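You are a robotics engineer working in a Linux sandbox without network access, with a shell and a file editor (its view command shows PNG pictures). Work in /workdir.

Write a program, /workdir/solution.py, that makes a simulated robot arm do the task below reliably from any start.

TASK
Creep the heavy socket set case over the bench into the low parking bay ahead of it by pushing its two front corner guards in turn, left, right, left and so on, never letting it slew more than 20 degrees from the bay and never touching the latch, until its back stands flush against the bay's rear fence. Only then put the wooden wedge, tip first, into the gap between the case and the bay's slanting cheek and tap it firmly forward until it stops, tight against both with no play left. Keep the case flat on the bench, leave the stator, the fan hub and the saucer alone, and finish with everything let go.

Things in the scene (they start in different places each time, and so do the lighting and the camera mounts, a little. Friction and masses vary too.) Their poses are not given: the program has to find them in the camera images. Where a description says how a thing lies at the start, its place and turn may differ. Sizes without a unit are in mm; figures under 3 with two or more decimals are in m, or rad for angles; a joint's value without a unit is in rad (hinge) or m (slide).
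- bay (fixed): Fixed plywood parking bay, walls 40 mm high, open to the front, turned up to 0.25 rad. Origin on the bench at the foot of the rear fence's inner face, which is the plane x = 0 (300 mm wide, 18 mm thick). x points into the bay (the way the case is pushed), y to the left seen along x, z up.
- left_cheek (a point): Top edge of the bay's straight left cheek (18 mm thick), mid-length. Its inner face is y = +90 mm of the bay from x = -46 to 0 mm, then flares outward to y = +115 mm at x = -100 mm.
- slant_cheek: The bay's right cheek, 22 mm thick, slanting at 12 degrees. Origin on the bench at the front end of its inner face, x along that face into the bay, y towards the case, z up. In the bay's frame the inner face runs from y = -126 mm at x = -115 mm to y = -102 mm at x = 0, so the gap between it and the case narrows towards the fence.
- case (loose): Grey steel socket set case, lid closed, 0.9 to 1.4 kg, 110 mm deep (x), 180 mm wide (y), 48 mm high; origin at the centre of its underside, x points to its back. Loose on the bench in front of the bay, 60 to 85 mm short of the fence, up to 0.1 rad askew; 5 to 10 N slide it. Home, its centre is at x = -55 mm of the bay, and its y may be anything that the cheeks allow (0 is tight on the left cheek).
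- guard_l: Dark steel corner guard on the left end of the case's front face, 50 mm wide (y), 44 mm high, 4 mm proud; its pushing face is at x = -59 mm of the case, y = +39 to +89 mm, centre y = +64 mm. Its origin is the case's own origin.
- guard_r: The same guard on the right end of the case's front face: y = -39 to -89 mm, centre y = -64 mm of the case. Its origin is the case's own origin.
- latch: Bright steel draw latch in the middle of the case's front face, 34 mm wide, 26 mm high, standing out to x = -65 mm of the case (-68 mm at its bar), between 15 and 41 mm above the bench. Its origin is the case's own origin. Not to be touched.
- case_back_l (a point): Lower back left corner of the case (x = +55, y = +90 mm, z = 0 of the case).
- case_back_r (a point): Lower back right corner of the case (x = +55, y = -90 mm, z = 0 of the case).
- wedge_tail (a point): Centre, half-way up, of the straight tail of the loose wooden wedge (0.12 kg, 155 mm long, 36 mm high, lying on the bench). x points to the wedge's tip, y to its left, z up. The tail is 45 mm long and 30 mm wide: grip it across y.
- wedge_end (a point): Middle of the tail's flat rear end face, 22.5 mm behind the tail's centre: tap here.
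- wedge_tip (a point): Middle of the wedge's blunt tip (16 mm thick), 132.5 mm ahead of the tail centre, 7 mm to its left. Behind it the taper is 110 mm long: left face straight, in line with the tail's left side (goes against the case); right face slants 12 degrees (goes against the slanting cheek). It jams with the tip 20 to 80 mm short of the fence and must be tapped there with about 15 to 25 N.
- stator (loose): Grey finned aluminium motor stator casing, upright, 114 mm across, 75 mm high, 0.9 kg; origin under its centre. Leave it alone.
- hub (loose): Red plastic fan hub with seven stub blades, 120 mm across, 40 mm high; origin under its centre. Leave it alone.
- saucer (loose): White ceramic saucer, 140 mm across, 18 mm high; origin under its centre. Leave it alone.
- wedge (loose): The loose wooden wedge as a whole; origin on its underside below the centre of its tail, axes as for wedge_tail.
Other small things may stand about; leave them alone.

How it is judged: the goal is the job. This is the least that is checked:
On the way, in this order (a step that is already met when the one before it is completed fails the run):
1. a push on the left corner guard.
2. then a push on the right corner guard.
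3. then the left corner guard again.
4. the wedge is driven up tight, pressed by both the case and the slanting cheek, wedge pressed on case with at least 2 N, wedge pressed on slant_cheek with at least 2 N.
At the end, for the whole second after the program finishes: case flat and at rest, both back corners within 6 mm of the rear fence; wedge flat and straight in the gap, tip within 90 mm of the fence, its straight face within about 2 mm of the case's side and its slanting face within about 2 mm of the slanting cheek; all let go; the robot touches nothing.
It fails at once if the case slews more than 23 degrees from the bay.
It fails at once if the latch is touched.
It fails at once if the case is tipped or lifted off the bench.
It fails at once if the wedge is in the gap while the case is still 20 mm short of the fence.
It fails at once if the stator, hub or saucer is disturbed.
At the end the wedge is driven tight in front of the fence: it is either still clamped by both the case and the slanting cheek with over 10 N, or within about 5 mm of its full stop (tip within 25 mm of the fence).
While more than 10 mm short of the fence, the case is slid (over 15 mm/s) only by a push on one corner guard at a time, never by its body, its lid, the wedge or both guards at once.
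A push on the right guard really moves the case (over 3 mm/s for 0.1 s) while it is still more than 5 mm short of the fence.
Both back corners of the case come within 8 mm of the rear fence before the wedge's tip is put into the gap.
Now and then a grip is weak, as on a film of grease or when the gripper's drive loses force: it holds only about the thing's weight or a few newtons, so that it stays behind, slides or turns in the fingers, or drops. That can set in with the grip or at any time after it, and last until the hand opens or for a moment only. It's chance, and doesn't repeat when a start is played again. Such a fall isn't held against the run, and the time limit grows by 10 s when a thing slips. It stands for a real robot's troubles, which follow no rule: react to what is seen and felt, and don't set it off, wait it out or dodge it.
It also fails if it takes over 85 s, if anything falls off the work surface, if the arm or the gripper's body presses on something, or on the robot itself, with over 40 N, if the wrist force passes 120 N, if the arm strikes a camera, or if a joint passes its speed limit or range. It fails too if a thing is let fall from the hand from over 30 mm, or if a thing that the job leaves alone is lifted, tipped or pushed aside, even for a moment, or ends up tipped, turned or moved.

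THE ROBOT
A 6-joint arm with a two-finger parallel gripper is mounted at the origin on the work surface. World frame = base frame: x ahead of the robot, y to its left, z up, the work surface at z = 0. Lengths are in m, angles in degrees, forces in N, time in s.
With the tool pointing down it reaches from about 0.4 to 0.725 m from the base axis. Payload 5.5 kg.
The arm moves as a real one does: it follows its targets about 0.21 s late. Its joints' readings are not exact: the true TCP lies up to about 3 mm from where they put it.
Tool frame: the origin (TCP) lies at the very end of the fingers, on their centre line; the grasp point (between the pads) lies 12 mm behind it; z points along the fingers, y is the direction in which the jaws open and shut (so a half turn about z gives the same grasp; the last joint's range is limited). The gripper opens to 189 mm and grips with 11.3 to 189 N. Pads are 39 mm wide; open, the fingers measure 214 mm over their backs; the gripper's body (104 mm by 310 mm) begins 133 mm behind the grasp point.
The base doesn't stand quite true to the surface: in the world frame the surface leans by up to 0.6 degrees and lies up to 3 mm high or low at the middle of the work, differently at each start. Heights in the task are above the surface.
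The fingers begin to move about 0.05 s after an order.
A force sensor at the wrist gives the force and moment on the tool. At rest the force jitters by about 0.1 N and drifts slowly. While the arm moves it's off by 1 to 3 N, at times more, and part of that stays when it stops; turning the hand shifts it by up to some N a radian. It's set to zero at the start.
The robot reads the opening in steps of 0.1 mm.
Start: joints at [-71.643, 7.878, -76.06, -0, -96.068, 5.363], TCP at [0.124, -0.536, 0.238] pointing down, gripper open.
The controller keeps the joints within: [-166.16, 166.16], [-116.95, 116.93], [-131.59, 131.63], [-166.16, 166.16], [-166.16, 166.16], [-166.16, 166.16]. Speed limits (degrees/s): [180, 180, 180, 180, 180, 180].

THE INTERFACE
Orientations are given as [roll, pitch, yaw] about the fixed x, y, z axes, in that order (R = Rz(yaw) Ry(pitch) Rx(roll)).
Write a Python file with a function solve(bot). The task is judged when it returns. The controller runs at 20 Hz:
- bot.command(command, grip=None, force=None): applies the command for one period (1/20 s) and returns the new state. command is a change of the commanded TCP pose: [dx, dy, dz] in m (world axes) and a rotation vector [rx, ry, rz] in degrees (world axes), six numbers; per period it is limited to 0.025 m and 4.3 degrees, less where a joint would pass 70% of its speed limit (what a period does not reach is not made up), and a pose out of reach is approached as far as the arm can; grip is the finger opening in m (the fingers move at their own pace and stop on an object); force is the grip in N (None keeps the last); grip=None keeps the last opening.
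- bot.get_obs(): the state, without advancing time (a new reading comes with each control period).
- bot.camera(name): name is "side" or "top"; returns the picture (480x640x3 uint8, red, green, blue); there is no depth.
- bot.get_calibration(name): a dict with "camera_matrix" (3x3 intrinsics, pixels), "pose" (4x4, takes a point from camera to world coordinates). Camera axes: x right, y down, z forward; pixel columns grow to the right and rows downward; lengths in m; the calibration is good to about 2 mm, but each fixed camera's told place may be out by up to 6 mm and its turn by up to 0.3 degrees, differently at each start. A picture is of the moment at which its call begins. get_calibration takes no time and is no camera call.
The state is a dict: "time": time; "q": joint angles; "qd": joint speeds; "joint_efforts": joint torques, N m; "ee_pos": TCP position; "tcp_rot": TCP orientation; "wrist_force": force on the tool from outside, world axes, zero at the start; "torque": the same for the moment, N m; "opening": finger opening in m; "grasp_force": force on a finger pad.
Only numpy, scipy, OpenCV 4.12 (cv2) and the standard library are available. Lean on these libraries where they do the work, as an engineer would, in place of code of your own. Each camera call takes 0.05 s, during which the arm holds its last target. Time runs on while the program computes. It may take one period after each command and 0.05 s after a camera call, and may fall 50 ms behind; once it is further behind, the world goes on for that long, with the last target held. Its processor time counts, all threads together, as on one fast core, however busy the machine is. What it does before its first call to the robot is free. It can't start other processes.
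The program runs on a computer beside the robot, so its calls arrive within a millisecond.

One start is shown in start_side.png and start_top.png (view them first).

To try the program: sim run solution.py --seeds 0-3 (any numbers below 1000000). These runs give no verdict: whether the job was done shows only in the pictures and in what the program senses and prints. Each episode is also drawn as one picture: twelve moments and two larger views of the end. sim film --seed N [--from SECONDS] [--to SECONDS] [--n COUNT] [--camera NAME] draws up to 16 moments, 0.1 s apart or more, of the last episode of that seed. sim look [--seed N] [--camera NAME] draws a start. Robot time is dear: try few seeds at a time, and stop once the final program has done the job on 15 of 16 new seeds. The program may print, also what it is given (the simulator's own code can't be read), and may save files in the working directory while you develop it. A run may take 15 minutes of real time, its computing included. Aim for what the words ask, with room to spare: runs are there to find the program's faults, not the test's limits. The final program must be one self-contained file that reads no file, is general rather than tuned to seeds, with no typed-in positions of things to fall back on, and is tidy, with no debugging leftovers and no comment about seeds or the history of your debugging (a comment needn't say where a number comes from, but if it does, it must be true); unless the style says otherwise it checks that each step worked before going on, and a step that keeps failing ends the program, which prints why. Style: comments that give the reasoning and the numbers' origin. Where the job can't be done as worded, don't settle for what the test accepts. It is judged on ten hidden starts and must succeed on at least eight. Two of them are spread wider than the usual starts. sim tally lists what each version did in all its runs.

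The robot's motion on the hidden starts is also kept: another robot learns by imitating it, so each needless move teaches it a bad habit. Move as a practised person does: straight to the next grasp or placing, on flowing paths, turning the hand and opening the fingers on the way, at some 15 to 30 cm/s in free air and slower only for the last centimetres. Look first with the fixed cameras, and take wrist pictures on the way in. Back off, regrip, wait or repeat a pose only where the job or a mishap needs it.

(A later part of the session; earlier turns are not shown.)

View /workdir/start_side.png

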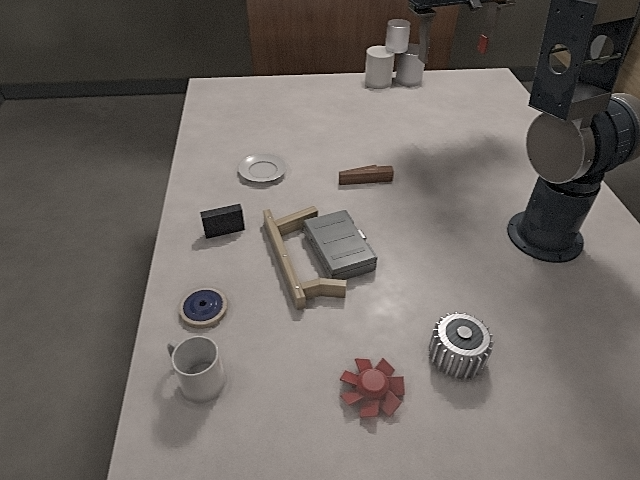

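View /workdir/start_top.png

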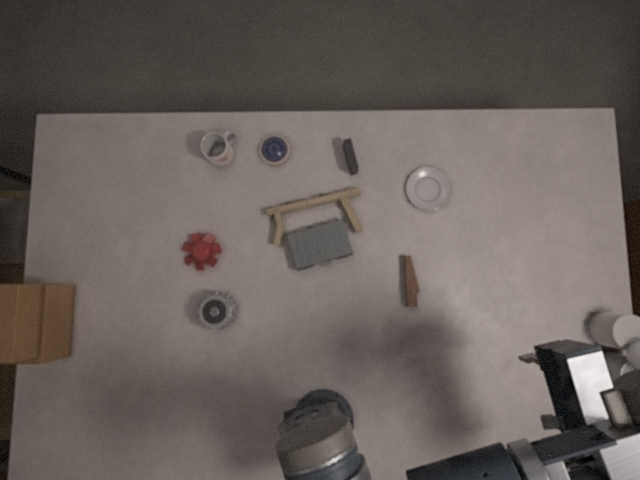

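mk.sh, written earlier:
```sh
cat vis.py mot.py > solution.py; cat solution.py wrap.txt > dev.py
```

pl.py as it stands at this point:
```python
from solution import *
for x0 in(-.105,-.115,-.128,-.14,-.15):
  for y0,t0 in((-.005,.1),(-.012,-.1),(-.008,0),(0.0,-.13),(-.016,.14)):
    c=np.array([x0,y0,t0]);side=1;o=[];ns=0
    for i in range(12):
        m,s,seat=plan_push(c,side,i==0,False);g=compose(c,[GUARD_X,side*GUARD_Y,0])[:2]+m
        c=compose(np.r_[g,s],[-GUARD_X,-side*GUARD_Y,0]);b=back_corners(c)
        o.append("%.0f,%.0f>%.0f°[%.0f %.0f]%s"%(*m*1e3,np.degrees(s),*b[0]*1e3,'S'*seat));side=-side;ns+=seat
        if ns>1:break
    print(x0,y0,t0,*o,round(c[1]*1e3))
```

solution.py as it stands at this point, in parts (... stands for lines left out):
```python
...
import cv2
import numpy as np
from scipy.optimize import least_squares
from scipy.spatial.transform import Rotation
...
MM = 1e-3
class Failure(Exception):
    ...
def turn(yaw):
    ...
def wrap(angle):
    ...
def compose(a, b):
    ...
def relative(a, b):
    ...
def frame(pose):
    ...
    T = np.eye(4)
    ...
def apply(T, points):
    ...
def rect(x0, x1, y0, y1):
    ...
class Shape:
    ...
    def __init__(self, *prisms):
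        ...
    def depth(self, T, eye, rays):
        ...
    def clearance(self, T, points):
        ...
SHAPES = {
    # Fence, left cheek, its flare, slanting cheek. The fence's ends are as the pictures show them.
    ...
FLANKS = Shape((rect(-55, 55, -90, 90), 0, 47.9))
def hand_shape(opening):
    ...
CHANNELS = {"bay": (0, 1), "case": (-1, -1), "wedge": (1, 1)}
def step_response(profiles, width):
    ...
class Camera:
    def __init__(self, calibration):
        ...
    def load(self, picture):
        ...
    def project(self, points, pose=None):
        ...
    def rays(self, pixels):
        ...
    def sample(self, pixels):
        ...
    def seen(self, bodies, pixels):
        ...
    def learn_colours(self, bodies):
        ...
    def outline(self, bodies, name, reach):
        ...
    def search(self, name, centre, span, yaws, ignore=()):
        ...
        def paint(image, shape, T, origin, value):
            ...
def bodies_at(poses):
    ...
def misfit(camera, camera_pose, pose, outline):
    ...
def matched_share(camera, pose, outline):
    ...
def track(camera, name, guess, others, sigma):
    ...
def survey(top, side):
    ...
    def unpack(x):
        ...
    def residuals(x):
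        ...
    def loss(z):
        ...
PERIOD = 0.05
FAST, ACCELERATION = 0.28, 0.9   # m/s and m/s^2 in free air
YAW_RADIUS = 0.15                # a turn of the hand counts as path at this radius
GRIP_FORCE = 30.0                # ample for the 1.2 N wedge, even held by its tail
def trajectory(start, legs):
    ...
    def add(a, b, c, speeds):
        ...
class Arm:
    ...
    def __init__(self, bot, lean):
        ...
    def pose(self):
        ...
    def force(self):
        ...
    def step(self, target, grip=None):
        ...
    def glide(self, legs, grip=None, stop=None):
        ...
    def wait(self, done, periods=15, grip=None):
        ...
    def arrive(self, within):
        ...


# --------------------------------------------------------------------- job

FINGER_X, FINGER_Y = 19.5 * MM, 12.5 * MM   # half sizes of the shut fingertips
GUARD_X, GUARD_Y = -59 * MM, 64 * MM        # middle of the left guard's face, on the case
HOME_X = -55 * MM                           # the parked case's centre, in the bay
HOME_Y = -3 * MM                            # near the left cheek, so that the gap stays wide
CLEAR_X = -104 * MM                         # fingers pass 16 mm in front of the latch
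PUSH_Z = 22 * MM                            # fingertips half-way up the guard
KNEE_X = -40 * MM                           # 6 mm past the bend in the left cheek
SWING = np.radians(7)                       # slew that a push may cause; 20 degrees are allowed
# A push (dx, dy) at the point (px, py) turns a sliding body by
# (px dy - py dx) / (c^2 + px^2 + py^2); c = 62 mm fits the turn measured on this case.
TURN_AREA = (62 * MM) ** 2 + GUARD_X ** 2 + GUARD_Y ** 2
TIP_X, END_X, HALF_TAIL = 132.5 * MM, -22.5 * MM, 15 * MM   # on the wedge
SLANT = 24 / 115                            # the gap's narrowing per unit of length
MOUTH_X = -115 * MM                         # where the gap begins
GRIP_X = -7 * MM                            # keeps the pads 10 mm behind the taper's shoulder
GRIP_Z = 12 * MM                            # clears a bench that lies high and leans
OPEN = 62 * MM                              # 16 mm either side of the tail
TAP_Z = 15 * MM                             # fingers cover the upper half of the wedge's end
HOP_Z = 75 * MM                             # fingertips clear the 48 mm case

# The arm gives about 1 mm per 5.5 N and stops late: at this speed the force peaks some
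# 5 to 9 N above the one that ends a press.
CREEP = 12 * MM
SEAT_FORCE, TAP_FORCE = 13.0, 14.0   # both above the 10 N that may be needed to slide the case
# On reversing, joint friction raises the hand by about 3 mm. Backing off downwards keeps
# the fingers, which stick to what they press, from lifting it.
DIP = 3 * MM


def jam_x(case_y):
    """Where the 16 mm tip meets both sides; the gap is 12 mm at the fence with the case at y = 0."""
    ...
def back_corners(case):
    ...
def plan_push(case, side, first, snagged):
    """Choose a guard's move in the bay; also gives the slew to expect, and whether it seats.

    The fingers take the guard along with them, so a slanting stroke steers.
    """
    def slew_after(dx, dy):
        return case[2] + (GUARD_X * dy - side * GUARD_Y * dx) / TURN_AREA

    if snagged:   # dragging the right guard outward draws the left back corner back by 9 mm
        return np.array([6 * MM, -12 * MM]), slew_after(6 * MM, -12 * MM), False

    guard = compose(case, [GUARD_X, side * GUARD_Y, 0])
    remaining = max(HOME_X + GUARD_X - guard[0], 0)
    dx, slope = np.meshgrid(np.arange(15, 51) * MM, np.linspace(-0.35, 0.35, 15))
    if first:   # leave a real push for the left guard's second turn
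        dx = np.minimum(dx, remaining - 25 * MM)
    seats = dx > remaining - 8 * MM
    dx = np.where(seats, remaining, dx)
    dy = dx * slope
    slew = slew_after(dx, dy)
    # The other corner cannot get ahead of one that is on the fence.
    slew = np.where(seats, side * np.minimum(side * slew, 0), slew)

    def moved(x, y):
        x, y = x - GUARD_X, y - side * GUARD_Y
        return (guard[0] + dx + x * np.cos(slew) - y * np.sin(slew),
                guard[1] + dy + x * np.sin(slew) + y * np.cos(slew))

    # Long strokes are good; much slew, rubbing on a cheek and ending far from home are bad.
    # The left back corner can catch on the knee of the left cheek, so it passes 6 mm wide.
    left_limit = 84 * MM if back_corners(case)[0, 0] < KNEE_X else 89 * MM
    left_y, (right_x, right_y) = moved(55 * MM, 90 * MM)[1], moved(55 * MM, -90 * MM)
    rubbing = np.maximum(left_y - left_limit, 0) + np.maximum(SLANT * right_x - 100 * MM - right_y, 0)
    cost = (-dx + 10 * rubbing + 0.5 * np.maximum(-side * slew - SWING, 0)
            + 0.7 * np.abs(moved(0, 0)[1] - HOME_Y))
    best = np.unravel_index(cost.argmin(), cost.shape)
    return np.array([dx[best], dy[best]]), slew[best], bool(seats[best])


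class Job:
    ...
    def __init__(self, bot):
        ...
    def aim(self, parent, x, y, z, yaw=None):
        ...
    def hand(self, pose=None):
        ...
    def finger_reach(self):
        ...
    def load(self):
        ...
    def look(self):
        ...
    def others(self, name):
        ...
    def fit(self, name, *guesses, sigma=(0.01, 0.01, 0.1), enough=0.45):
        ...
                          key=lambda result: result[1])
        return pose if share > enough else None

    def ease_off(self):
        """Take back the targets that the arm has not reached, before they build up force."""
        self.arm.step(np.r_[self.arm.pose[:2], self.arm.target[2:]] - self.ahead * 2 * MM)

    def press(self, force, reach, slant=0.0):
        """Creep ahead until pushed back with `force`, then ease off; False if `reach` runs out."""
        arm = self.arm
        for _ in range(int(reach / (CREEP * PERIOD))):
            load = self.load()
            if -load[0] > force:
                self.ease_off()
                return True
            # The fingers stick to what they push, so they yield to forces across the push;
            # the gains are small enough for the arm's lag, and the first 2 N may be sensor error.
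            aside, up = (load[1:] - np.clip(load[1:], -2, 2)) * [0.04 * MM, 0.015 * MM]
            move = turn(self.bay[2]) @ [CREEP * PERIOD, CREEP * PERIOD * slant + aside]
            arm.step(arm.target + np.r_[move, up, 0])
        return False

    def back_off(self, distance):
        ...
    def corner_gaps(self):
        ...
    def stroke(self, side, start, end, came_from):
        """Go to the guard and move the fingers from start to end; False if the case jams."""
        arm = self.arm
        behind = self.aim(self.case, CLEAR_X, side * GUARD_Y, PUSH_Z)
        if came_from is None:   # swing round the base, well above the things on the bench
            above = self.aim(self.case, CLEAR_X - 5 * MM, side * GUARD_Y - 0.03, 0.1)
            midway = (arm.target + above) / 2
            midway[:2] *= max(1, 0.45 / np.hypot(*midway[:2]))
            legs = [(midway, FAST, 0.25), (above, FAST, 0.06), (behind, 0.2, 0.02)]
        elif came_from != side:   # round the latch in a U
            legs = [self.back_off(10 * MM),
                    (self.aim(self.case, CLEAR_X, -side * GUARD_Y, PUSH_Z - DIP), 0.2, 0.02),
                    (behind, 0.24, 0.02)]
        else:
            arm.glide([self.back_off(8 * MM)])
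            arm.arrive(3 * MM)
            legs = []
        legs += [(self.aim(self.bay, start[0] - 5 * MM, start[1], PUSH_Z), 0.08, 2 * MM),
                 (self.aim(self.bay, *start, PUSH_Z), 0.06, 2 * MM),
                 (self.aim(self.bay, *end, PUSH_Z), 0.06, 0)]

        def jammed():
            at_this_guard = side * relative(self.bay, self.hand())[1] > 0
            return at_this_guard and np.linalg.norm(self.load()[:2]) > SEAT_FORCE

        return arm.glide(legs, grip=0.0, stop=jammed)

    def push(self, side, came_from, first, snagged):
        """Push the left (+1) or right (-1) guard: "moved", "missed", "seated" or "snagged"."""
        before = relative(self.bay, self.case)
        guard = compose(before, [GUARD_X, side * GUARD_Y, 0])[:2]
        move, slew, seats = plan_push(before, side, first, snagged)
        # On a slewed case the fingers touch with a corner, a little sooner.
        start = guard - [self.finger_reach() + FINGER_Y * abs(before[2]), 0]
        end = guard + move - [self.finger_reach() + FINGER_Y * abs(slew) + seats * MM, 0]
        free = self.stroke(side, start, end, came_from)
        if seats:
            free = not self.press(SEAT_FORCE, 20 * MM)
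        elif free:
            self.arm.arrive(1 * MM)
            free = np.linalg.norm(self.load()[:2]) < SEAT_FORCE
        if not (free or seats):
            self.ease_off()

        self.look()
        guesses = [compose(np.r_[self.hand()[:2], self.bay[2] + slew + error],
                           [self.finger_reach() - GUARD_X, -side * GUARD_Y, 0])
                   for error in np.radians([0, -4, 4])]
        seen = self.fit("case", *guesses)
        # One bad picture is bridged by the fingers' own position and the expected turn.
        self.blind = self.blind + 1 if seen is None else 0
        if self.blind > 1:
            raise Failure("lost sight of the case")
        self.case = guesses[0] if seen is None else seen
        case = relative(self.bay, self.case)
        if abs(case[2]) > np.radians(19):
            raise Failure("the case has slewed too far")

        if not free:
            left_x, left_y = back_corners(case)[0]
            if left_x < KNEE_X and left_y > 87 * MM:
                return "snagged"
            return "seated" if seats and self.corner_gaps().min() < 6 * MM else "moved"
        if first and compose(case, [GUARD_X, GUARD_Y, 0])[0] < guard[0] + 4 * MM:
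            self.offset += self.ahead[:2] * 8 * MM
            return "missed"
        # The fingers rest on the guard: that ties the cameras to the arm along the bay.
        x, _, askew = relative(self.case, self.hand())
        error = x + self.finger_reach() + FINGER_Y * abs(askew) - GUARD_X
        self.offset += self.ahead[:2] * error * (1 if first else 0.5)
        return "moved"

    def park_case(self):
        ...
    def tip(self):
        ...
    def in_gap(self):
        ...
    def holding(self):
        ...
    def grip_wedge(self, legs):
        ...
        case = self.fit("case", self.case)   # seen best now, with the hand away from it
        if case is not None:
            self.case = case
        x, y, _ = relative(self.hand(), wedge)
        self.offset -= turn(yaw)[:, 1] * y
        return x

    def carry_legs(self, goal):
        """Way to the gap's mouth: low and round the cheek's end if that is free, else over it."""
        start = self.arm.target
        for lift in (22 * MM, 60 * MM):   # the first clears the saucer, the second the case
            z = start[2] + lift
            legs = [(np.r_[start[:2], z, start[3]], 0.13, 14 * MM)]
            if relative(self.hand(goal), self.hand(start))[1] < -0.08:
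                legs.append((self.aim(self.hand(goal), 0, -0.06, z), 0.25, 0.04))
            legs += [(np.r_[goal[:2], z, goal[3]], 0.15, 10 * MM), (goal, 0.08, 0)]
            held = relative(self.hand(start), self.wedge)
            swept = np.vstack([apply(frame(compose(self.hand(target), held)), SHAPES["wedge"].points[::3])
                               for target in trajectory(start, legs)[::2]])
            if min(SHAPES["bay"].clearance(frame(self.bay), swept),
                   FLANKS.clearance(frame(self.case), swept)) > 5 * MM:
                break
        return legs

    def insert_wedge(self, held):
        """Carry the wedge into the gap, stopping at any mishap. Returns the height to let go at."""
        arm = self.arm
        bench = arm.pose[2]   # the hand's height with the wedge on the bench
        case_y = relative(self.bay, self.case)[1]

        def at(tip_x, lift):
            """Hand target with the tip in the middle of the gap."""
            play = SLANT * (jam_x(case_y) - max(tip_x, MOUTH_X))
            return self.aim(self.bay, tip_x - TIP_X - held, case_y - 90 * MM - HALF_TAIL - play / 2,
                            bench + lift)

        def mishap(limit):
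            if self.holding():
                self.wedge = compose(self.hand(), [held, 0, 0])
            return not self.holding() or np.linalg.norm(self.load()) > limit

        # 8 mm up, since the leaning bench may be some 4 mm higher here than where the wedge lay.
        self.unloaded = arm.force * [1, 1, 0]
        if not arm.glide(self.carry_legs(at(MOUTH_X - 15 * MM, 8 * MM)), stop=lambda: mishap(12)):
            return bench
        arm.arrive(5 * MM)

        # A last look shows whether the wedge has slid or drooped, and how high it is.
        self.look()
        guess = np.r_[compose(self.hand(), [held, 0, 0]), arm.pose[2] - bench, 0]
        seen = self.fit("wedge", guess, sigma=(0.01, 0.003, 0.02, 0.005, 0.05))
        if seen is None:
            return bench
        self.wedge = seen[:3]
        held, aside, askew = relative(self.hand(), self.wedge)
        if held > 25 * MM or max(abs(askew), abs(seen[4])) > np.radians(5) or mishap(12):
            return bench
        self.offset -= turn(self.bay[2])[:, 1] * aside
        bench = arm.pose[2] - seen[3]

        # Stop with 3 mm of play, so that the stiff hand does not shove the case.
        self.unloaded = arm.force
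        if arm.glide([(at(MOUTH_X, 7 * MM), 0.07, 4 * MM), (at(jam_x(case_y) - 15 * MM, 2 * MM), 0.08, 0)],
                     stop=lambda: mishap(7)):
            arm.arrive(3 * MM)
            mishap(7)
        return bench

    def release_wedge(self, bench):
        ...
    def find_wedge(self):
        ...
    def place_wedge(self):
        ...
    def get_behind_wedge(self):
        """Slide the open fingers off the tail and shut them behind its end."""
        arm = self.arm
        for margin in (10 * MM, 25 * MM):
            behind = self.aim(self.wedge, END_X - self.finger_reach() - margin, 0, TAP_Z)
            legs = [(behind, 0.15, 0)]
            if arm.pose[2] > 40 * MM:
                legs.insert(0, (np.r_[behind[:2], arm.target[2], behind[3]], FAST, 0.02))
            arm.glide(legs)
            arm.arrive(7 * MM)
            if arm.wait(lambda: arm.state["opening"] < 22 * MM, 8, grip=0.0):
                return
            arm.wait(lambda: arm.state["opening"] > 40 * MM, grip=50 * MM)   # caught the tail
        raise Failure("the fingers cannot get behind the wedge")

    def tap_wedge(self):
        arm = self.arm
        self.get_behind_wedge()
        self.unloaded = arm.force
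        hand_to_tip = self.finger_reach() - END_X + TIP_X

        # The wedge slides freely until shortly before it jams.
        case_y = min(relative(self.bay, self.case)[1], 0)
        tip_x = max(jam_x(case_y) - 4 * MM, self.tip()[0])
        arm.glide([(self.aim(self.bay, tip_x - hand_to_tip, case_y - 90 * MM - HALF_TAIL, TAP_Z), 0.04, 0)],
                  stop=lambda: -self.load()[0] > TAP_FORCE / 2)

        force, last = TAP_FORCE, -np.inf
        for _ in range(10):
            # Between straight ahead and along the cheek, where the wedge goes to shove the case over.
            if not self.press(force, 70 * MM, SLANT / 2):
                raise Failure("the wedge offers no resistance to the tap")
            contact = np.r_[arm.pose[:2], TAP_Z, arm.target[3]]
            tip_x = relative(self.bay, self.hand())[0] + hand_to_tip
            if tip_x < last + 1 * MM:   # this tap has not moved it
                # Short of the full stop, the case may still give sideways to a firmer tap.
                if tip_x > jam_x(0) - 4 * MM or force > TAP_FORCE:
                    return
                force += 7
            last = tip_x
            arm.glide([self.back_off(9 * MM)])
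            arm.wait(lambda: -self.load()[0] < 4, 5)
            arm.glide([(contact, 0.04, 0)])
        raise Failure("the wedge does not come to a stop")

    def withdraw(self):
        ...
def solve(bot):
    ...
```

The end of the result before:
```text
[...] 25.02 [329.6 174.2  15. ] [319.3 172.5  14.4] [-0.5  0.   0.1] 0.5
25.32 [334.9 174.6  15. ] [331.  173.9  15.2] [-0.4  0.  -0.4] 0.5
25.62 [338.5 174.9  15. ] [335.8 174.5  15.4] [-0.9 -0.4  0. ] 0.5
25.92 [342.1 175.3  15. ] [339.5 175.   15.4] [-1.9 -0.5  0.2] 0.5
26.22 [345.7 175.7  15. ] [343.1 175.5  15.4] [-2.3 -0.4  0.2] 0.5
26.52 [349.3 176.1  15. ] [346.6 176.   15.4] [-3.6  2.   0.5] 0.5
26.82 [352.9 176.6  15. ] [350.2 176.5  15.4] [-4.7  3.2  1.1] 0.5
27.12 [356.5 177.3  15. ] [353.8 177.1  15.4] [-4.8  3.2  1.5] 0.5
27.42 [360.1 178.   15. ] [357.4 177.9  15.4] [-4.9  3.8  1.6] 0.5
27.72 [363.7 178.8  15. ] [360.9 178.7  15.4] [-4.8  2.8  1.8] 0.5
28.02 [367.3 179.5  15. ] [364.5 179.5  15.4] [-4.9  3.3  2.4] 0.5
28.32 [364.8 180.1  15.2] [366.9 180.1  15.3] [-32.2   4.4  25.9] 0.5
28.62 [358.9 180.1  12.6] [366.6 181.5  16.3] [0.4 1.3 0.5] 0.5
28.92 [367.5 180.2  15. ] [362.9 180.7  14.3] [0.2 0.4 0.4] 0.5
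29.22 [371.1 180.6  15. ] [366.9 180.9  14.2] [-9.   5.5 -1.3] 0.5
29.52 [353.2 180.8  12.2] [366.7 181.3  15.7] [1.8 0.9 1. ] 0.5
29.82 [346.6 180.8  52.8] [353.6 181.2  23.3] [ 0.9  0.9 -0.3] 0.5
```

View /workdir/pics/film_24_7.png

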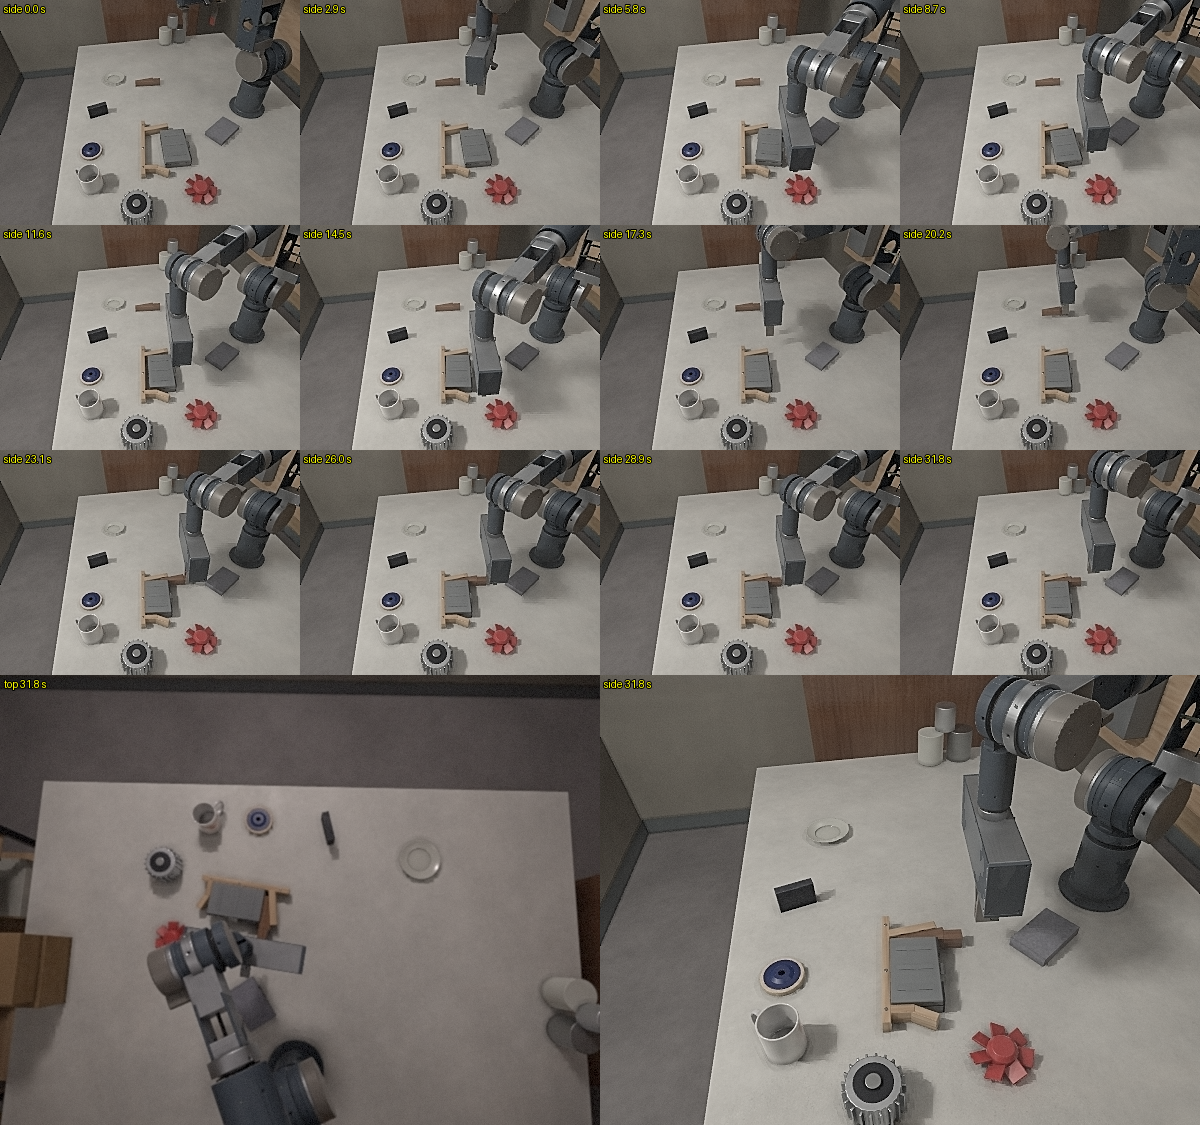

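```bash
cd /workdir; sim tally; cat > cl.py <<'E'
import pickle,sys
from solution import *
out=[]
for fn in sys.argv[1:]:
  log,pics,cal=pickle.load(open(fn,'rb'))[:3]
  top,side=Camera(cal['top']),Camera(cal['side']);top.load(pics[0][2]);side.load(pics[1][2]);P=survey(top,side)
  row=[]
  for cam,pic in((top,pics[0][2]),(side,pics[1][2])):
    g=np.mgrid[0.85:0.1:-.0015,0.45:-.5:-.0015].transpose(1,2,0)
    im=cv2.remap(pic[:,:,::-1].copy(),cam.project(np.dstack([g,np.full(g.shape[:2],.02)])).astype(np.float32),None,cv2.INTER_CUBIC)
    for c,k,o in log:
      if o['ee_pos'][2]<.045:
        h=np.r_[o['ee_pos'][:2],np.radians(o['tcp_rot'][2])];w=o['opening']/2+.0125
        q=np.array([compose(h,[*p,0])[:2] for p in rect(-.0195,.0195,-w,w)])
        cv2.polylines(im,[np.int32(np.c_[.45-q[:,1],.85-q[:,0]]/.0015+.5)],True,(0,255,0) if o['ee_pos'][2]<.028 else (255,255,0),1)
    row.append(im)
  out.append(np.hstack(row))
cv2.imwrite('pics/z.png',np.vstack(out))
E
python3 cl.py data/r_16417702776.pkl data/r_15951081879.pkl data/r_16175846585.pkl
```

View /workdir/pics/z.png

```text
version 1, probe.py: 12 runs, on seeds 0-11; peak wrist force 0 N, highest fall 0 mm, largest shift of a thing to be left alone 0 mm
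version 2, probe2.py: 1 runs, on seeds 0; peak wrist force 2 N, highest fall 0 mm, largest shift of a thing to be left alone 0 mm
version 3, dev.py: 1 runs, on seeds 0; peak wrist force 48 N, highest fall 0 mm, largest shift of a thing to be left alone 0 mm
version 4, dev.py: 2 runs, on seeds 0-1; peak wrist force 42 N, highest fall 1 mm, largest shift of a thing to be left alone 0 mm
version 5, dev.py: 4 runs, on seeds 2-5; peak wrist force 94 N, highest fall 1 mm, largest shift of a thing to be left alone 0 mm
version 6, dev.py: 4 runs, on seeds 5-8; peak wrist force 39 N, highest fall 1 mm, largest shift of a thing to be left alone 0 mm
The program as it stands hasn't run.
```

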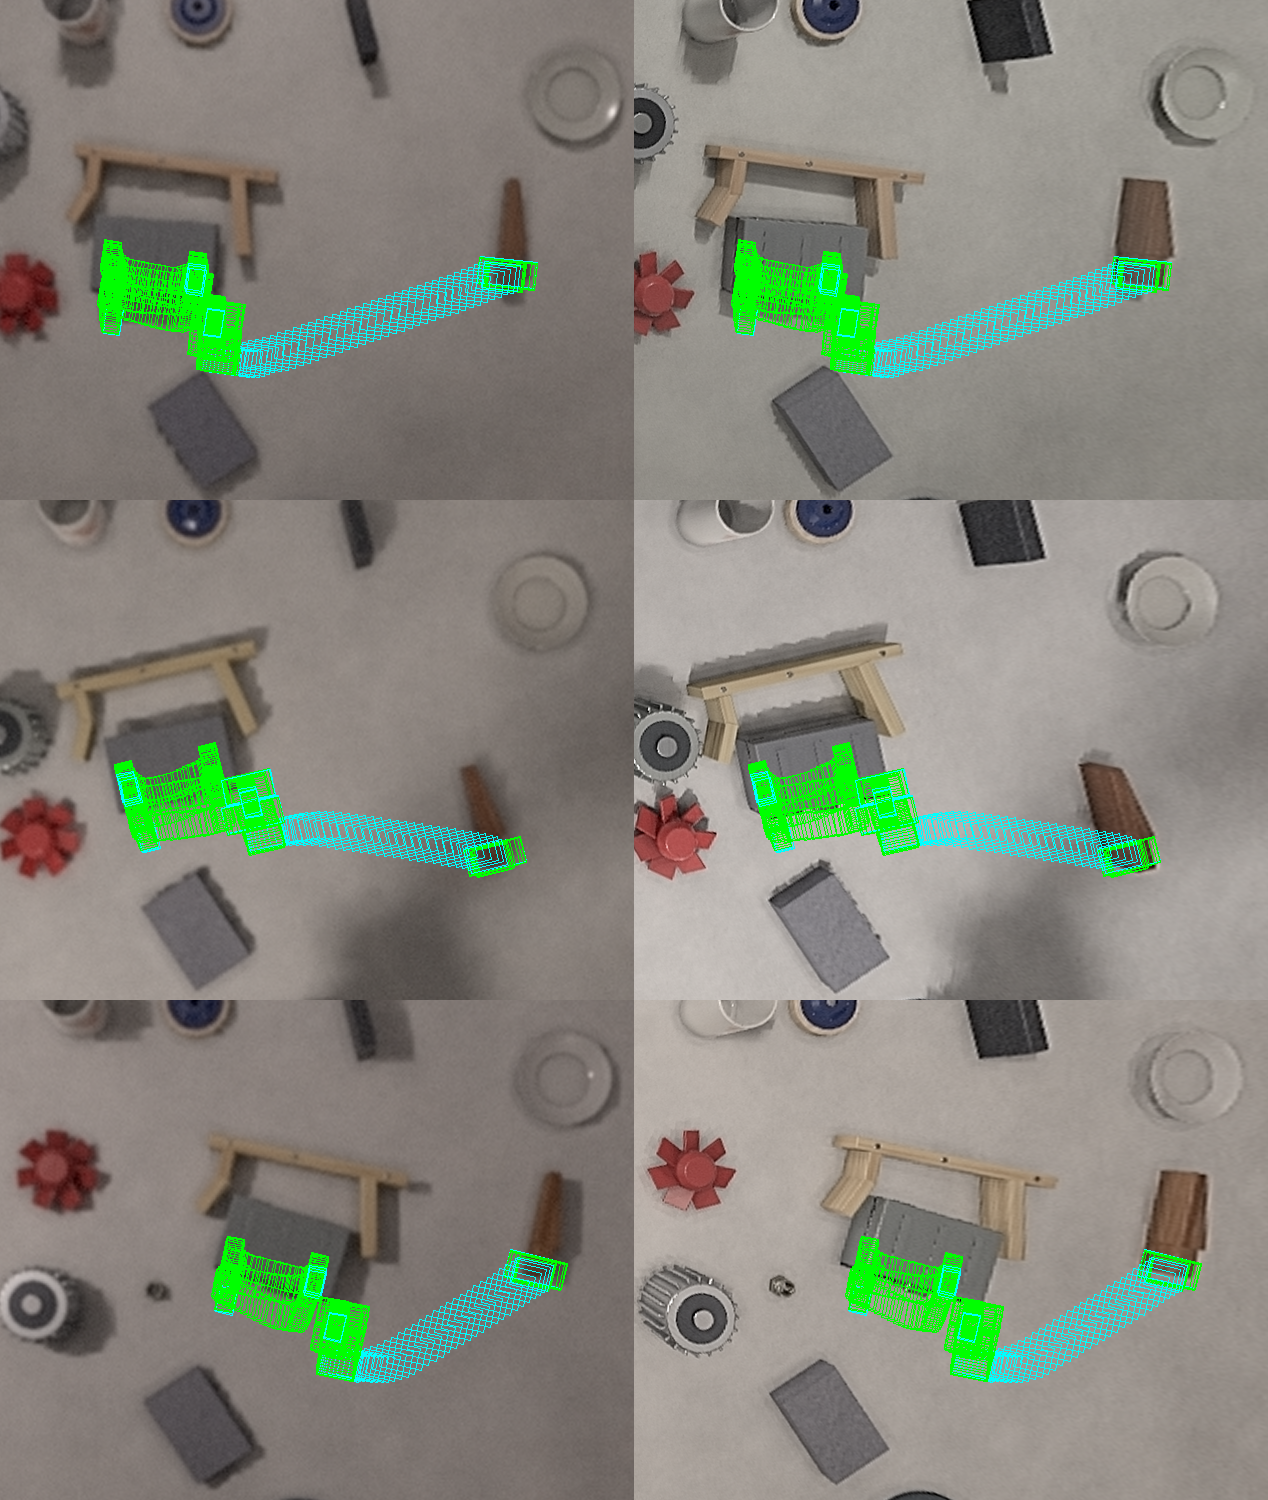

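```bash
cd /workdir; python3 - <<'E'
m=open('mot.py').read()
def rep(a,b):
    global m
    assert m.count(a)==1,a
    m=m.replace(a,b)
def between(a,b,new):
    global m
    i=m.index(a);j=m.index(b,i);m=m[:i]+new+m[j:]
rep("HOME_Y = -3 * MM                            # near the left cheek, so that the gap stays wide\n","")
between("    # Long strokes are good","    best = np.unravel",'''    # Long strokes are good; much slew and rubbing on a cheek are bad. So is a front that is
    # off the line y = 0: close to the left cheek, the case leaves the widest gap for the wedge.
    # The left back corner can catch on that cheek's knee, so it passes it 6 mm wide.
    left_limit = 84 * MM if back_corners(case)[0, 0] < KNEE_X else 90 * MM
    left_y, (right_x, right_y) = moved(55 * MM, 90 * MM)[1], moved(55 * MM, -90 * MM)
    rubbing = np.maximum(left_y - left_limit, 0) + np.maximum(SLANT * right_x - 100 * MM - right_y, 0)
    cost = (-dx + 10 * rubbing + 0.5 * np.maximum(-side * slew - SWING, 0)
            + 1.2 * np.abs(moved(GUARD_X, 0)[1]))
''')
rep("CLEAR_X - 5 * MM, side","CLEAR_X, side")
between("# The arm gives about","# On reversing",'''# The arm gives about 1 mm per 5.5 N and stops late, so against a hard stop the force peaks
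# up to about 10 N above the one that ends a press, and the more the faster it goes.
SEAT_FORCE, SEAT_SPEED = 13.0, 12 * MM      # above the 10 N that may be needed to slide the case
TAP_FORCE, TAP_SPEED = 15.0, 8 * MM
''')
rep("def press(self, force, reach, slant=0.0):","def press(self, force, speed, reach):")
rep("int(reach / (CREEP * PERIOD))","int(reach / (speed * PERIOD))")
rep("[CREEP * PERIOD, CREEP * PERIOD * slant + aside]","[speed * PERIOD, aside]")
rep("self.press(SEAT_FORCE, 20 * MM)","self.press(SEAT_FORCE, SEAT_SPEED, 20 * MM)")
between("        # The wedge slides freely until","            contact = ",'''        # Up to its full stop the wedge slides along the cheek, at most shoving the case over.
        tip_x = max(jam_x(0) - 5 * MM, self.tip()[0])
        tail_y = SLANT * (tip_x - jam_x(0)) - 90 * MM - HALF_TAIL
        arm.glide([(self.aim(self.bay, tip_x - hand_to_tip, tail_y, TAP_Z), 0.03, 0)],
                  stop=lambda: -self.load()[0] > TAP_FORCE - 2)

        force, last = TAP_FORCE, -np.inf
        for _ in range(10):
            if not self.press(force, TAP_SPEED, 60 * MM):
                raise Failure("the wedge offers no resistance to the tap")
''')
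rep("arm.glide([(contact, 0.04, 0)])","arm.glide([(contact + self.ahead * MM, 0.04, 0)])")
rep("for margin in (10 * MM, 25 * MM)","for margin in (8 * MM, 22 * MM)")
rep("arm.arrive(7 * MM)\n            if arm.wait","arm.arrive(6 * MM)\n            if arm.wait")
between("    def carry_legs","            held = relative",'''    def carry_legs(self, goal):
        """Way to the gap's mouth: low and round the cheek's end if that is free, else over it."""
        start = self.arm.target
        for z in (goal[2], goal[2] + 30 * MM):   # the second clears the case
            legs = [(np.r_[start[:2], z, start[3]], 0.15, 14 * MM)]
            if relative(self.hand(goal), self.hand(start))[1] < -0.08:
                legs.append((self.aim(self.hand(goal), 0, -0.06, z), 0.25, 0.04))
            if z > goal[2]:
                legs.append((np.r_[goal[:2], z, goal[3]], 0.15, 10 * MM))
            legs.append((goal, 0.15, 0))
''')
rep('''        # 8 mm up, since the leaning bench may be some 4 mm higher here than where the wedge lay.
''','')
rep("at(MOUTH_X - 15 * MM, 8 * MM)","at(MOUTH_X - 15 * MM, CARRY_Z)")
between("        # Stop with 3 mm of play","            arm.arrive(3 * MM)\n            mishap",'''        # In on a downward slope, so that the hand is high while it is far back, where other
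        # things may lie. Stop with 3 mm of play, so that the stiff hand does not shove the case.
        self.unloaded = arm.force
        last = max(jam_x(case_y) - 14 * MM, MOUTH_X + 25 * MM)
        legs = [(at(MOUTH_X + 5 * MM, CARRY_Z - 3 * MM), 0.08, 8 * MM),
                (at(last - 8 * MM, 6 * MM), 0.08, 5 * MM), (at(last, 2 * MM), 0.05, 0)]
        if arm.glide(legs, stop=lambda: mishap(7)):
''')
rep("HOP_Z = 75","CARRY_Z = 28 * MM                           # the wedge's lift; clears the saucer and other flat things\nHOP_Z = 75")
open('mot.py','w').write(m)
w=open('wrap.txt').read().replace("if f > 15:","if f > 14:");open('wrap.txt','w').write(w)
p=open('pl.py').read().replace("[:2]+m","[:2]+m*[1,.7]").replace("c=compose(np.r_[g,s]","s=s if seat else c[2]+(GUARD_X*m[1]*.7-side*GUARD_Y*m[0])/TURN_AREA*.9;c=compose(np.r_[g,s]");open('pl.py','w').write(p)
E
sh mk.sh; python3 pl.py
```

```text
-0.105 -0.005 0.1 30,10>-5°[-24 76] 18,4>-0°[-18 88] 18,1>-6°[2 77]S 14,-1>-0°[0 90]S 0
-0.105 -0.012 -0.1 15,4>-11°[-25 64] 36,0>-0°[-15 88] 15,2>-6°[2 78]S 13,-1>-0°[0 90]S 0
-0.105 -0.008 0 17,5>-6°[-31 74] 22,3>-0°[-24 88] 15,1>-5°[-7 80] 19,-7>3°[-10 92]S 8,3>0°[0 87]S -3
-0.105 0.0 -0.13 15,-5>-11°[-23 72] 28,-6>-2°[-18 88] 18,-3>-7°[2 76]S 15,-1>-0°[0 90]S 0
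-0.105 -0.016 0.14 19,7>1°[-40 72] 23,8>6°[-31 87] 19,7>-0°[-9 79] 9,3>2°[-5 85]S 4,1>0°[0 83]S -7
-0.115 -0.005 0.1 30,10>-5°[-34 76] 18,4>-0°[-28 88] 20,0>-6°[-6 77] 22,-4>2°[-6 91]S 5,2>0°[0 88]S -2
-0.115 -0.012 -0.1 15,1>-10°[-36 63] 35,3>-1°[-24 87] 16,1>-6°[-6 78] 21,-4>2°[-6 91]S 5,2>0°[0 88]S -2
-0.115 -0.008 0 17,5>-6°[-41 74] 15,-1>-1°[-37 83] 16,2>-6°[-20 74] 22,2>-0°[-13 88] 13,1>-5°[2 80]S 11,0>-0°[0 90]S 0
-0.115 0.0 -0.13 15,-5>-11°[-33 72] 28,-6>-2°[-28 88] 19,-3>-7°[-7 76] 24,-7>3°[-9 92]S 7,3>0°[0 87]S -3
-0.115 -0.016 0.14 23,8>-0°[-45 71] 18,5>4°[-39 82] 17,6>-2°[-19 74] 24,1>5°[-15 89]S 12,4>0°[0 82]S -8
-0.128 -0.005 0.1 30,10>-5°[-47 76] 15,-5>0°[-46 84] 18,5>-6°[-26 75] 20,3>-1°[-19 88] 20,0>-7°[2 76]S 15,-1>-0°[0 90]S 0
-0.128 -0.012 -0.1 15,-3>-10°[-49 62] 26,7>-3°[-38 81] 15,-4>-7°[-22 71] 25,4>-0°[-14 88] 14,1>-5°[2 79]S 12,0>-0°[0 90]S 0
-0.128 -0.008 0 17,5>-6°[-54 74] 15,-1>-1°[-50 83] 16,2>-6°[-33 74] 22,2>-0°[-26 88] 18,1>-6°[-6 78] 21,-5>3°[-7 92]S 6,2>0°[0 88]S -2
-0.128 0.0 -0.13 15,-5>-11°[-46 72] 19,-6>-4°[-43 83] 15,-5>-8°[-27 72] 24,1>-1°[-20 88] 21,0>-8°[2 74]S 17,-1>-0°[0 90]S 0
-0.128 -0.016 0.14 31,11>-3°[-49 67] 22,7>2°[-41 82] 21,7>-5°[-17 72] 22,7>-0°[-8 87] 8,2>-3°[1 82]S 8,0>-0°[0 90]S 0
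-0.14 -0.005 0.1 30,10>-5°[-59 76] 15,-5>0°[-58 84] 18,5>-6°[-38 75] 20,3>-1°[-31 88] 20,0>-6°[-9 77] 17,0>-1°[-5 87] 6,-0>-3°[1 84]S 7,-0>-0°[0 90]S 0
-0.14 -0.012 -0.1 15,-5>-9°[-61 62] 27,8>-3°[-49 81] 15,-2>-7°[-33 72] 24,4>-0°[-25 88] 17,1>-6°[-6 78] 21,-5>3°[-7 91]S 6,2>0°[0 88]S -2
-0.14 -0.008 0 17,5>-6°[-66 74] 15,-1>-1°[-62 83] 16,2>-6°[-45 74] 15,-2>-2°[-42 83] 15,1>-6°[-25 75] 21,2>-1°[-19 88] 19,0>-7°[2 76]S 15,-1>-0°[0 90]S 0
-0.14 0.0 -0.13 15,-5>-11°[-58 72] 19,-6>-4°[-55 83] 15,-5>-8°[-39 72] 24,1>-1°[-32 88] 19,0>-6°[-11 77] 19,0>-1°[-6 89] 7,-0>-3°[1 84]S 7,-0>-0°[0 90]S 0
-0.14 -0.016 0.14 35,12>-4°[-57 65] 23,8>1°[-47 81] 19,6>-6°[-26 72] 23,6>-0°[-17 88] 17,1>-6°[2 77]S 13,0>-0°[0 90]S 0
-0.15 -0.005 0.1 30,10>-5°[-69 76] 15,-5>0°[-68 84] 18,5>-6°[-48 75] 15,-4>-1°[-46 83] 15,4>-6°[-29 76] 20,1>-0°[-23 89] 15,1>-5°[-7 80] 19,-7>3°[-9 92]S 8,3>0°[0 87]S -3
-0.15 -0.012 -0.1 15,-5>-9°[-71 62] 27,8>-3°[-59 81] 15,-2>-7°[-43 72] 15,4>-3°[-37 83] 15,-3>-7°[-21 73] 23,2>-1°[-14 88] 14,1>-5°[2 79]S 12,-1>-0°[0 90]S 0
-0.15 -0.008 0 17,5>-6°[-76 74] 15,-1>-1°[-72 83] 16,2>-6°[-55 74] 15,-2>-2°[-52 83] 15,1>-6°[-35 75] 21,2>-1°[-29 88] 20,0>-6°[-7 77] 23,-6>3°[-8 92]S 6,2>0°[0 88]S -2
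-0.15 0.0 -0.13 15,-5>-11°[-68 72] 19,-6>-4°[-65 83] 15,-5>-8°[-49 72] 16,1>-3°[-44 83] 15,-3>-7°[-28 73] 23,2>-1°[-21 88] 22,0>-8°[2 74]S 17,-1>-0°[0 90]S 0
-0.15 -0.016 0.14 35,12>-4°[-67 65] 23,8>1°[-57 81] 19,6>-6°[-36 72] 23,6>-0°[-27 88] 19,1>-6°[-6 77] 21,-4>2°[-6 91]S 5,2>0°[0 88]S -2
```

```bash
cd /workdir; python3 - <<'E'
m=open('mot.py').read()
m=m.replace("+ 1.2 * np.abs(moved(GUARD_X, 0)[1]))","+ (1.2 if remaining < 45 * MM else 0.3) * np.abs(moved(GUARD_X, 0)[1]))")
m=m.replace('''So is a front that is
    # off the line y = 0: close to the left cheek, the case leaves the widest gap for the wedge.''','''So is, above all towards
    # the end, a front off y = 0: close to the left cheek, the case leaves the widest gap.''')
open('mot.py','w').write(m)
E
sh mk.sh; python3 pl.py
cat > fault.txt <<'E'

# fault injection, for testing the recovery only
import math
_step = Arm.step; _ins = Job.insert_wedge; _F = dict(n=None, runs=0, mode=None)
def _insert(s, held):
    _F["runs"] += 1; _F["n"] = 0 if _F["runs"] == 1 else None
    r = _ins(s, held); _F["n"] = None; return r
Job.insert_wedge = _insert
def _stp(s, t, grip=None):
    if _F["n"] is not None:
        _F["n"] += 1; a, k = _F["mode"]
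        if a <= _F["n"] < a + k: grip = 0.0325
        elif _F["n"] == a + k: grip = 0.0
    _step(s, t, grip)
Arm.step = _stp
_init = Job.__init__
def _i(s, bot):
    _init(s, bot); _F["mode"] = MODES[int(np.argmin([abs(s.bay[0] - x) for x in KEYS]))]; print("fault", _F["mode"])
Job.__init__ = _i
E
(cat dev.py fault.txt; echo 'KEYS=[.629,.714,.648];MODES=[(24,5),(2,14),(16,3)]') > devf.py; sim run devf.py --seeds 9-11 | grep -v plan
```

```text
-0.105 -0.005 0.1 31,9>-5°[-23 75] 20,3>0°[-17 88] 17,2>-6°[2 78]S 13,0>-0°[0 90]S 0
-0.105 -0.012 -0.1 15,4>-11°[-25 64] 44,-11>4°[-19 88] 17,6>-3°[1 78]S 7,3>-0°[0 87]S -3
-0.105 -0.008 0 21,1>-6°[-27 70] 25,6>-0°[-17 87] 18,2>-6°[2 76]S 14,0>-0°[0 90]S 0
-0.105 0.0 -0.13 15,-5>-11°[-23 72] 32,-11>1°[-20 89] 19,2>-6°[2 77]S 14,0>-0°[0 90]S 0
-0.105 -0.016 0.14 19,7>1°[-40 72] 23,8>6°[-31 87] 19,7>-0°[-9 79] 9,3>2°[-5 85]S 4,1>0°[0 83]S -7
-0.115 -0.005 0.1 36,4>-5°[-28 71] 24,8>0°[-18 88] 18,2>-6°[2 76]S 14,0>-0°[0 90]S 0
-0.115 -0.012 -0.1 15,1>-10°[-36 63] 45,-9>4°[-28 88] 26,9>-7°[2 73]S 15,3>-0°[0 89]S -1
-0.115 -0.008 0 22,-1>-6°[-36 69] 36,-5>5°[-30 88] 27,10>-6°[2 72]S 14,4>-0°[0 88]S -2
-0.115 0.0 -0.13 15,-5>-11°[-33 72] 32,-11>1°[-30 89] 21,2>-6°[-6 77] 22,-4>2°[-6 91]S 5,2>0°[0 88]S -2
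-0.115 -0.016 0.14 23,8>-0°[-45 71] 22,1>6°[-40 83] 15,5>1°[-22 76] 20,4>6°[-17 89]S 14,5>0°[0 80]S -10
-0.128 -0.005 0.1 38,2>-6°[-39 69] 36,-4>5°[-33 88] 30,10>-7°[2 70]S 16,4>-0°[0 89]S -1
-0.128 -0.012 -0.1 15,-3>-10°[-49 62] 40,-12>4°[-44 83] 21,7>-3°[-20 73] 20,7>1°[-12 87] 11,4>-3°[1 81]S 7,2>-0°[0 89]S -1
-0.128 -0.008 0 24,-2>-6°[-47 67] 33,-10>5°[-44 83] 21,7>-3°[-19 74] 26,0>6°[-16 90]S 13,5>0°[0 82]S -8
-0.128 0.0 -0.13 15,-5>-11°[-46 72] 20,-7>-4°[-43 83] 15,-5>-7°[-28 73] 33,-10>4°[-25 89] 22,8>-5°[2 76]S 11,3>-0°[0 89]S -1
-0.128 -0.016 0.14 30,10>-3°[-50 67] 28,-1>6°[-45 82] 17,6>-0°[-25 75] 17,6>4°[-18 86] 16,6>-3°[1 76]S 8,3>-0°[0 85]S -5
-0.14 -0.005 0.1 40,0>-6°[-49 67] 32,-8>5°[-46 83] 21,7>-3°[-21 73] 19,7>2°[-13 87] 13,4>-4°[1 79]S 8,3>-0°[0 89]S -1
-0.14 -0.012 -0.1 15,-5>-9°[-61 62] 40,-10>4°[-56 83] 27,9>-5°[-24 70] 24,8>0°[-14 87] 14,3>-5°[2 79]S 12,0>-0°[0 90]S 0
-0.14 -0.008 0 27,-5>-7°[-56 65] 35,-7>5°[-51 83] 24,8>-4°[-23 72] 23,7>1°[-14 88] 13,5>-4°[2 80]S 9,1>-0°[0 89]S -1
-0.14 0.0 -0.13 15,-5>-11°[-58 72] 20,-7>-4°[-55 83] 15,-5>-7°[-40 73] 33,-10>4°[-37 89] 26,9>-5°[-6 77] 19,0>1°[-3 90]S 3,1>0°[0 88]S -2
-0.14 -0.016 0.14 35,12>-4°[-57 65] 32,-3>5°[-51 82] 20,7>-2°[-28 73] 22,8>3°[-19 88] 17,6>-4°[2 78]S 9,3>-0°[0 88]S -2
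-0.15 -0.005 0.1 41,-2>-6°[-58 66] 33,-7>5°[-54 83] 25,9>-4°[-25 71] 23,8>1°[-15 88] 15,5>-5°[2 79]S 11,1>-0°[0 90]S 0
-0.15 -0.012 -0.1 15,-5>-9°[-71 62] 40,-10>4°[-66 83] 28,7>-5°[-33 69] 35,-2>5°[-26 88] 24,8>-5°[2 74]S 10,4>-0°[0 86]S -4
-0.15 -0.008 0 28,-7>-7°[-65 63] 36,-7>5°[-60 82] 27,9>-5°[-28 70] 25,9>1°[-18 88] 18,4>-6°[2 77]S 13,0>-0°[0 89]S -1
-0.15 0.0 -0.13 15,-5>-11°[-68 72] 20,-7>-4°[-65 83] 15,-5>-7°[-50 73] 21,-7>0°[-48 83] 22,1>-6°[-23 71] 25,5>0°[-15 88] 15,2>-5°[2 79]S 12,0>-0°[0 90]S 0
-0.15 -0.016 0.14 37,9>-4°[-65 63] 34,0>5°[-57 82] 24,8>-3°[-29 71] 24,8>2°[-19 88] 18,6>-5°[2 77]S 12,1>-0°[0 89]S -1
seed 9: ran (25.07 s, 0.23 s of it while the program computed)
  peaks (forces smoothed over 0.04 s; joint_speed as a share of its limit): {'wrist_N': 24.38, 'joint_speed': 0.19}
  printed:
    0.3 __init__ [714.0, 13.6, 8.1] [-121.2, -5.6, 4.7] [-431.6, -319.2, -43.9] lean 0.0
    fault (2, 14)
    4.7 push 1 moved [-97.8, -15.4, -7.4] [31.7 54.9] hand [-80.1, 60.8, 7.4] off [-3.5, -0.5] [-5.6  6.6 -0.2] sh 0.65
    7.2 push -1 moved [-70.4, -6.3, 4.9] [23.3  7.8] hand [-81.0, -64.8, -5.0] off [-4.9, -0.7] [-2.7 -1.4 -1.8] sh 0.93
    9.2 push 1 seated [-57.8, -8.5, -1.9] [-0.1  5.8] hand [-81.1, 64.8, 1.8] off [-4.9, -0.7] [-18.6  -3.   12.9] sh 0.69
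    11.0 push -1 seated [-53.8, -5.7, -0.4] [-1.8 -0.6] hand [-81.9, -65.2, 0.3] off [-4.9, -0.7] [-21.4   0.2  16.2] sh 0.93
    14.1 grip_wedge 0.006495573074137166 off [-7.4, -0.9] z 13.1 sh 0.94
    17.6 insert_wedge bench 33.0 off [-7.4, -1.1] [-66.5, -106.0, 0.0] [-3.7  0.2  0.2] [2.9, 0.6, -0.0, -19.9, -0.4] sh 0.95
    17.7 release_wedge [-66.5, -106.0, 0.0] sh 0.95
    21.4 tap 15.0 [-20.4, -106.4, -0.1] [-17.5  -6.7  12.3]
    22.6 tap 15.0 [-20.2, -107.1, -0.1] [-18.2   2.8   9.4]
    Done: the case is parked and the wedge's tip is 19 mm from the fence.
    23.7 withdraw [-19.3, -99.9, -0.1] [-53.7, 2.3, -0.6]
    /workdir/data/r_16570859095.pkl
seed 10: ran (31.42 s, 0.17 s of it while the program computed)
  peaks (forces smoothed over 0.04 s; joint_speed as a share of its limit): {'wrist_N': 31.19, 'joint_speed': 0.22}
  printed:
    0.3 __init__ [648.3, 45.6, -10.1] [-126.5, -12.4, 4.1] [-222.5, -395.4, -13.4] lean 0.0
    fault (16, 3)
    4.7 push 1 moved [-112.0, -17.3, -7.0] [46.4 68.4] hand [-80.0, 60.9, 7.0] off [1.1, -0.2] [-1.1 -0.1 -1.6] sh 0.79
    7.0 push -1 moved [-89.7, -14.0, 4.8] [42.4 27.4] hand [-80.1, -62.2, -4.8] off [0.5, -0.1] [-1.1 -1.  -1.6] sh 0.88
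    9.0 push 1 moved [-80.0, -14.1, -0.4] [24.4 25.6] hand [-79.1, 63.3, 0.4] off [-0.0, 0.0] [-1.5 -0.  -1.3] sh 0.96
    11.0 push -1 moved [-65.6, -7.9, 2.3] [14.2  7.1] hand [-79.6, -61.1, -2.3] off [-0.6, 0.1] [-1.4 -1.1 -1.3] sh 0.98
    13.0 push 1 seated [-56.1, -9.0, -0.2] [0.8 1.3] hand [-78.9, 66.2, 0.1] off [-0.6, 0.1] [-17.3  -0.3  11.6] sh 1.00
    14.8 push -1 seated [-54.5, -8.2, -0.0] [-0.5 -0.4] hand [-79.7, -64.5, 0.1] off [-0.6, 0.1] [-18.4   6.7  11.6] sh 0.95
    17.8 grip_wedge 0.007044861611540273 off [-1.3, 0.5] z 13.0 sh 0.90
    18.9 insert_wedge bench 13.0 off [-1.3, 0.5] [-105.0, -295.5, -6.6] [ 0.7  1.4 -1. ] [0.2, -0.1, 0.3] sh 0.90
    19.5 release_wedge [-99.9, -292.9, -8.0] sh 1.00
    The wedge is not in the gap; taking it again.
    21.0 grip_wedge 0.00704162312754299 off [-1.2, 1.0] z 13.0 sh 0.93
    23.7 insert_wedge bench 13.9 off [-1.2, 0.8] [-75.3, -108.3, -0.0] [-0.2 -2.6 -0.1] [0.4, 0.2, -0.1, -0.9, -0.1] sh 1.00
    23.9 release_wedge [-75.3, -108.3, -0.0] sh 1.00
    27.7 tap 15.0 [-20.2, -105.9, 0.1] [-26.6   5.5  18.1]
    29.0 tap 15.0 [-20.0, -106.2, 0.1] [-18.4  -2.    2.3]
    Done: the case is parked and the wedge's tip is 20 mm from the fence.
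    30.1 withdraw [-19.8, -100.3, 0.2] [-54.6, 1.1, -0.2]
    /workdir/data/r_16570672089.pkl
seed 11: ran (30.71 s, 0.16 s of it while the program computed)
  peaks (forces smoothed over 0.04 s; joint_speed as a share of its limit): {'wrist_N': 33.52, 'joint_speed': 0.22}
  printed:
    0.3 __init__ [629.0, -40.6, -13.4] [-135.3, -5.9, -4.1] [-227.1, -347.0, 0.9] lean 0.0
    fault (24, 5)
    4.3 push 1 moved [-125.6, -12.6, -8.1] [58.5 83.9] hand [-80.3, 58.9, 8.1] off [0.2, -0.1] [-1.1  0.9 -1.6] sh 0.78
    6.6 push -1 moved [-108.9, -9.7, 1.7] [56.6 51.3] hand [-78.9, -65.7, -1.7] off [0.2, -0.0] [-1.1  0.  -1.3] sh 0.75
    8.7 push 1 moved [-94.0, -14.3, -4.8] [31.7 46.7] hand [-79.3, 63.6, 4.8] off [0.4, -0.1] [-1.1  0.7 -1.4] sh 0.92
    11.0 push -1 moved [-73.4, -3.7, 0.3] [18.9 17.9] hand [-79.7, -61.4, -0.3] off [-0.7, 0.2] [-1.3 -1.5 -0.3] sh 0.83
    13.0 push 1 seated [-60.6, -5.6, -5.0] [-2.1 13.7] hand [-81.3, 61.8, 5.0] off [-0.7, 0.2] [-17.3   0.7  12.7] sh 0.87
    15.0 push -1 seated [-54.3, -2.4, 0.1] [-0.6 -0.8] hand [-80.1, -61.7, 0.0] off [-0.7, 0.2] [-18.8   6.2  14.9] sh 0.97
    17.8 grip_wedge 0.005838302540748865 off [-1.4, 1.0] z 13.0 sh 0.98
    19.4 insert_wedge bench 13.0 off [-1.4, 1.0] [-124.7, -135.6, -0.0] [-1.8  3.  -0.1] [0.1, 0.4, 0.0] sh 0.98
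    20.0 release_wedge [-126.6, -160.5, -3.2] sh 0.95
    The wedge is not in the gap; taking it again.
    21.4 grip_wedge 0.006844802327459083 off [-1.5, 0.6] z 13.1 sh 0.98
    23.9 insert_wedge bench 11.8 off [-1.4, 0.9] [-46.6, -102.4, 0.0] [ 0.5 -0.5  0.2] [0.4, -0.5, -0.1, 1.3, -0.0] sh 0.94
    24.1 release_wedge [-46.6, -102.4, 0.0] sh 0.94
    27.1 tap 15.0 [-20.0, -104.0, 0.0] [-27.7   2.4  23.3]
    28.3 tap 15.0 [-19.7, -103.1, 0.1] [-17.9  -1.9   4.7]
    Done: the case is parked and the wedge's tip is 19 mm from the fence.
    29.4 withdraw [-18.9, -99.2, 0.0] [-54.9, 0.3, -0.3]
    /workdir/data/r_16570690815.pkl
seed 9 drawn, picture: /workdir/pics/film_27_9.png
seed 10 drawn, picture: /workdir/pics/film_27_10.png
seed 11 drawn, picture: /workdir/pics/film_27_11.png
3 run
```

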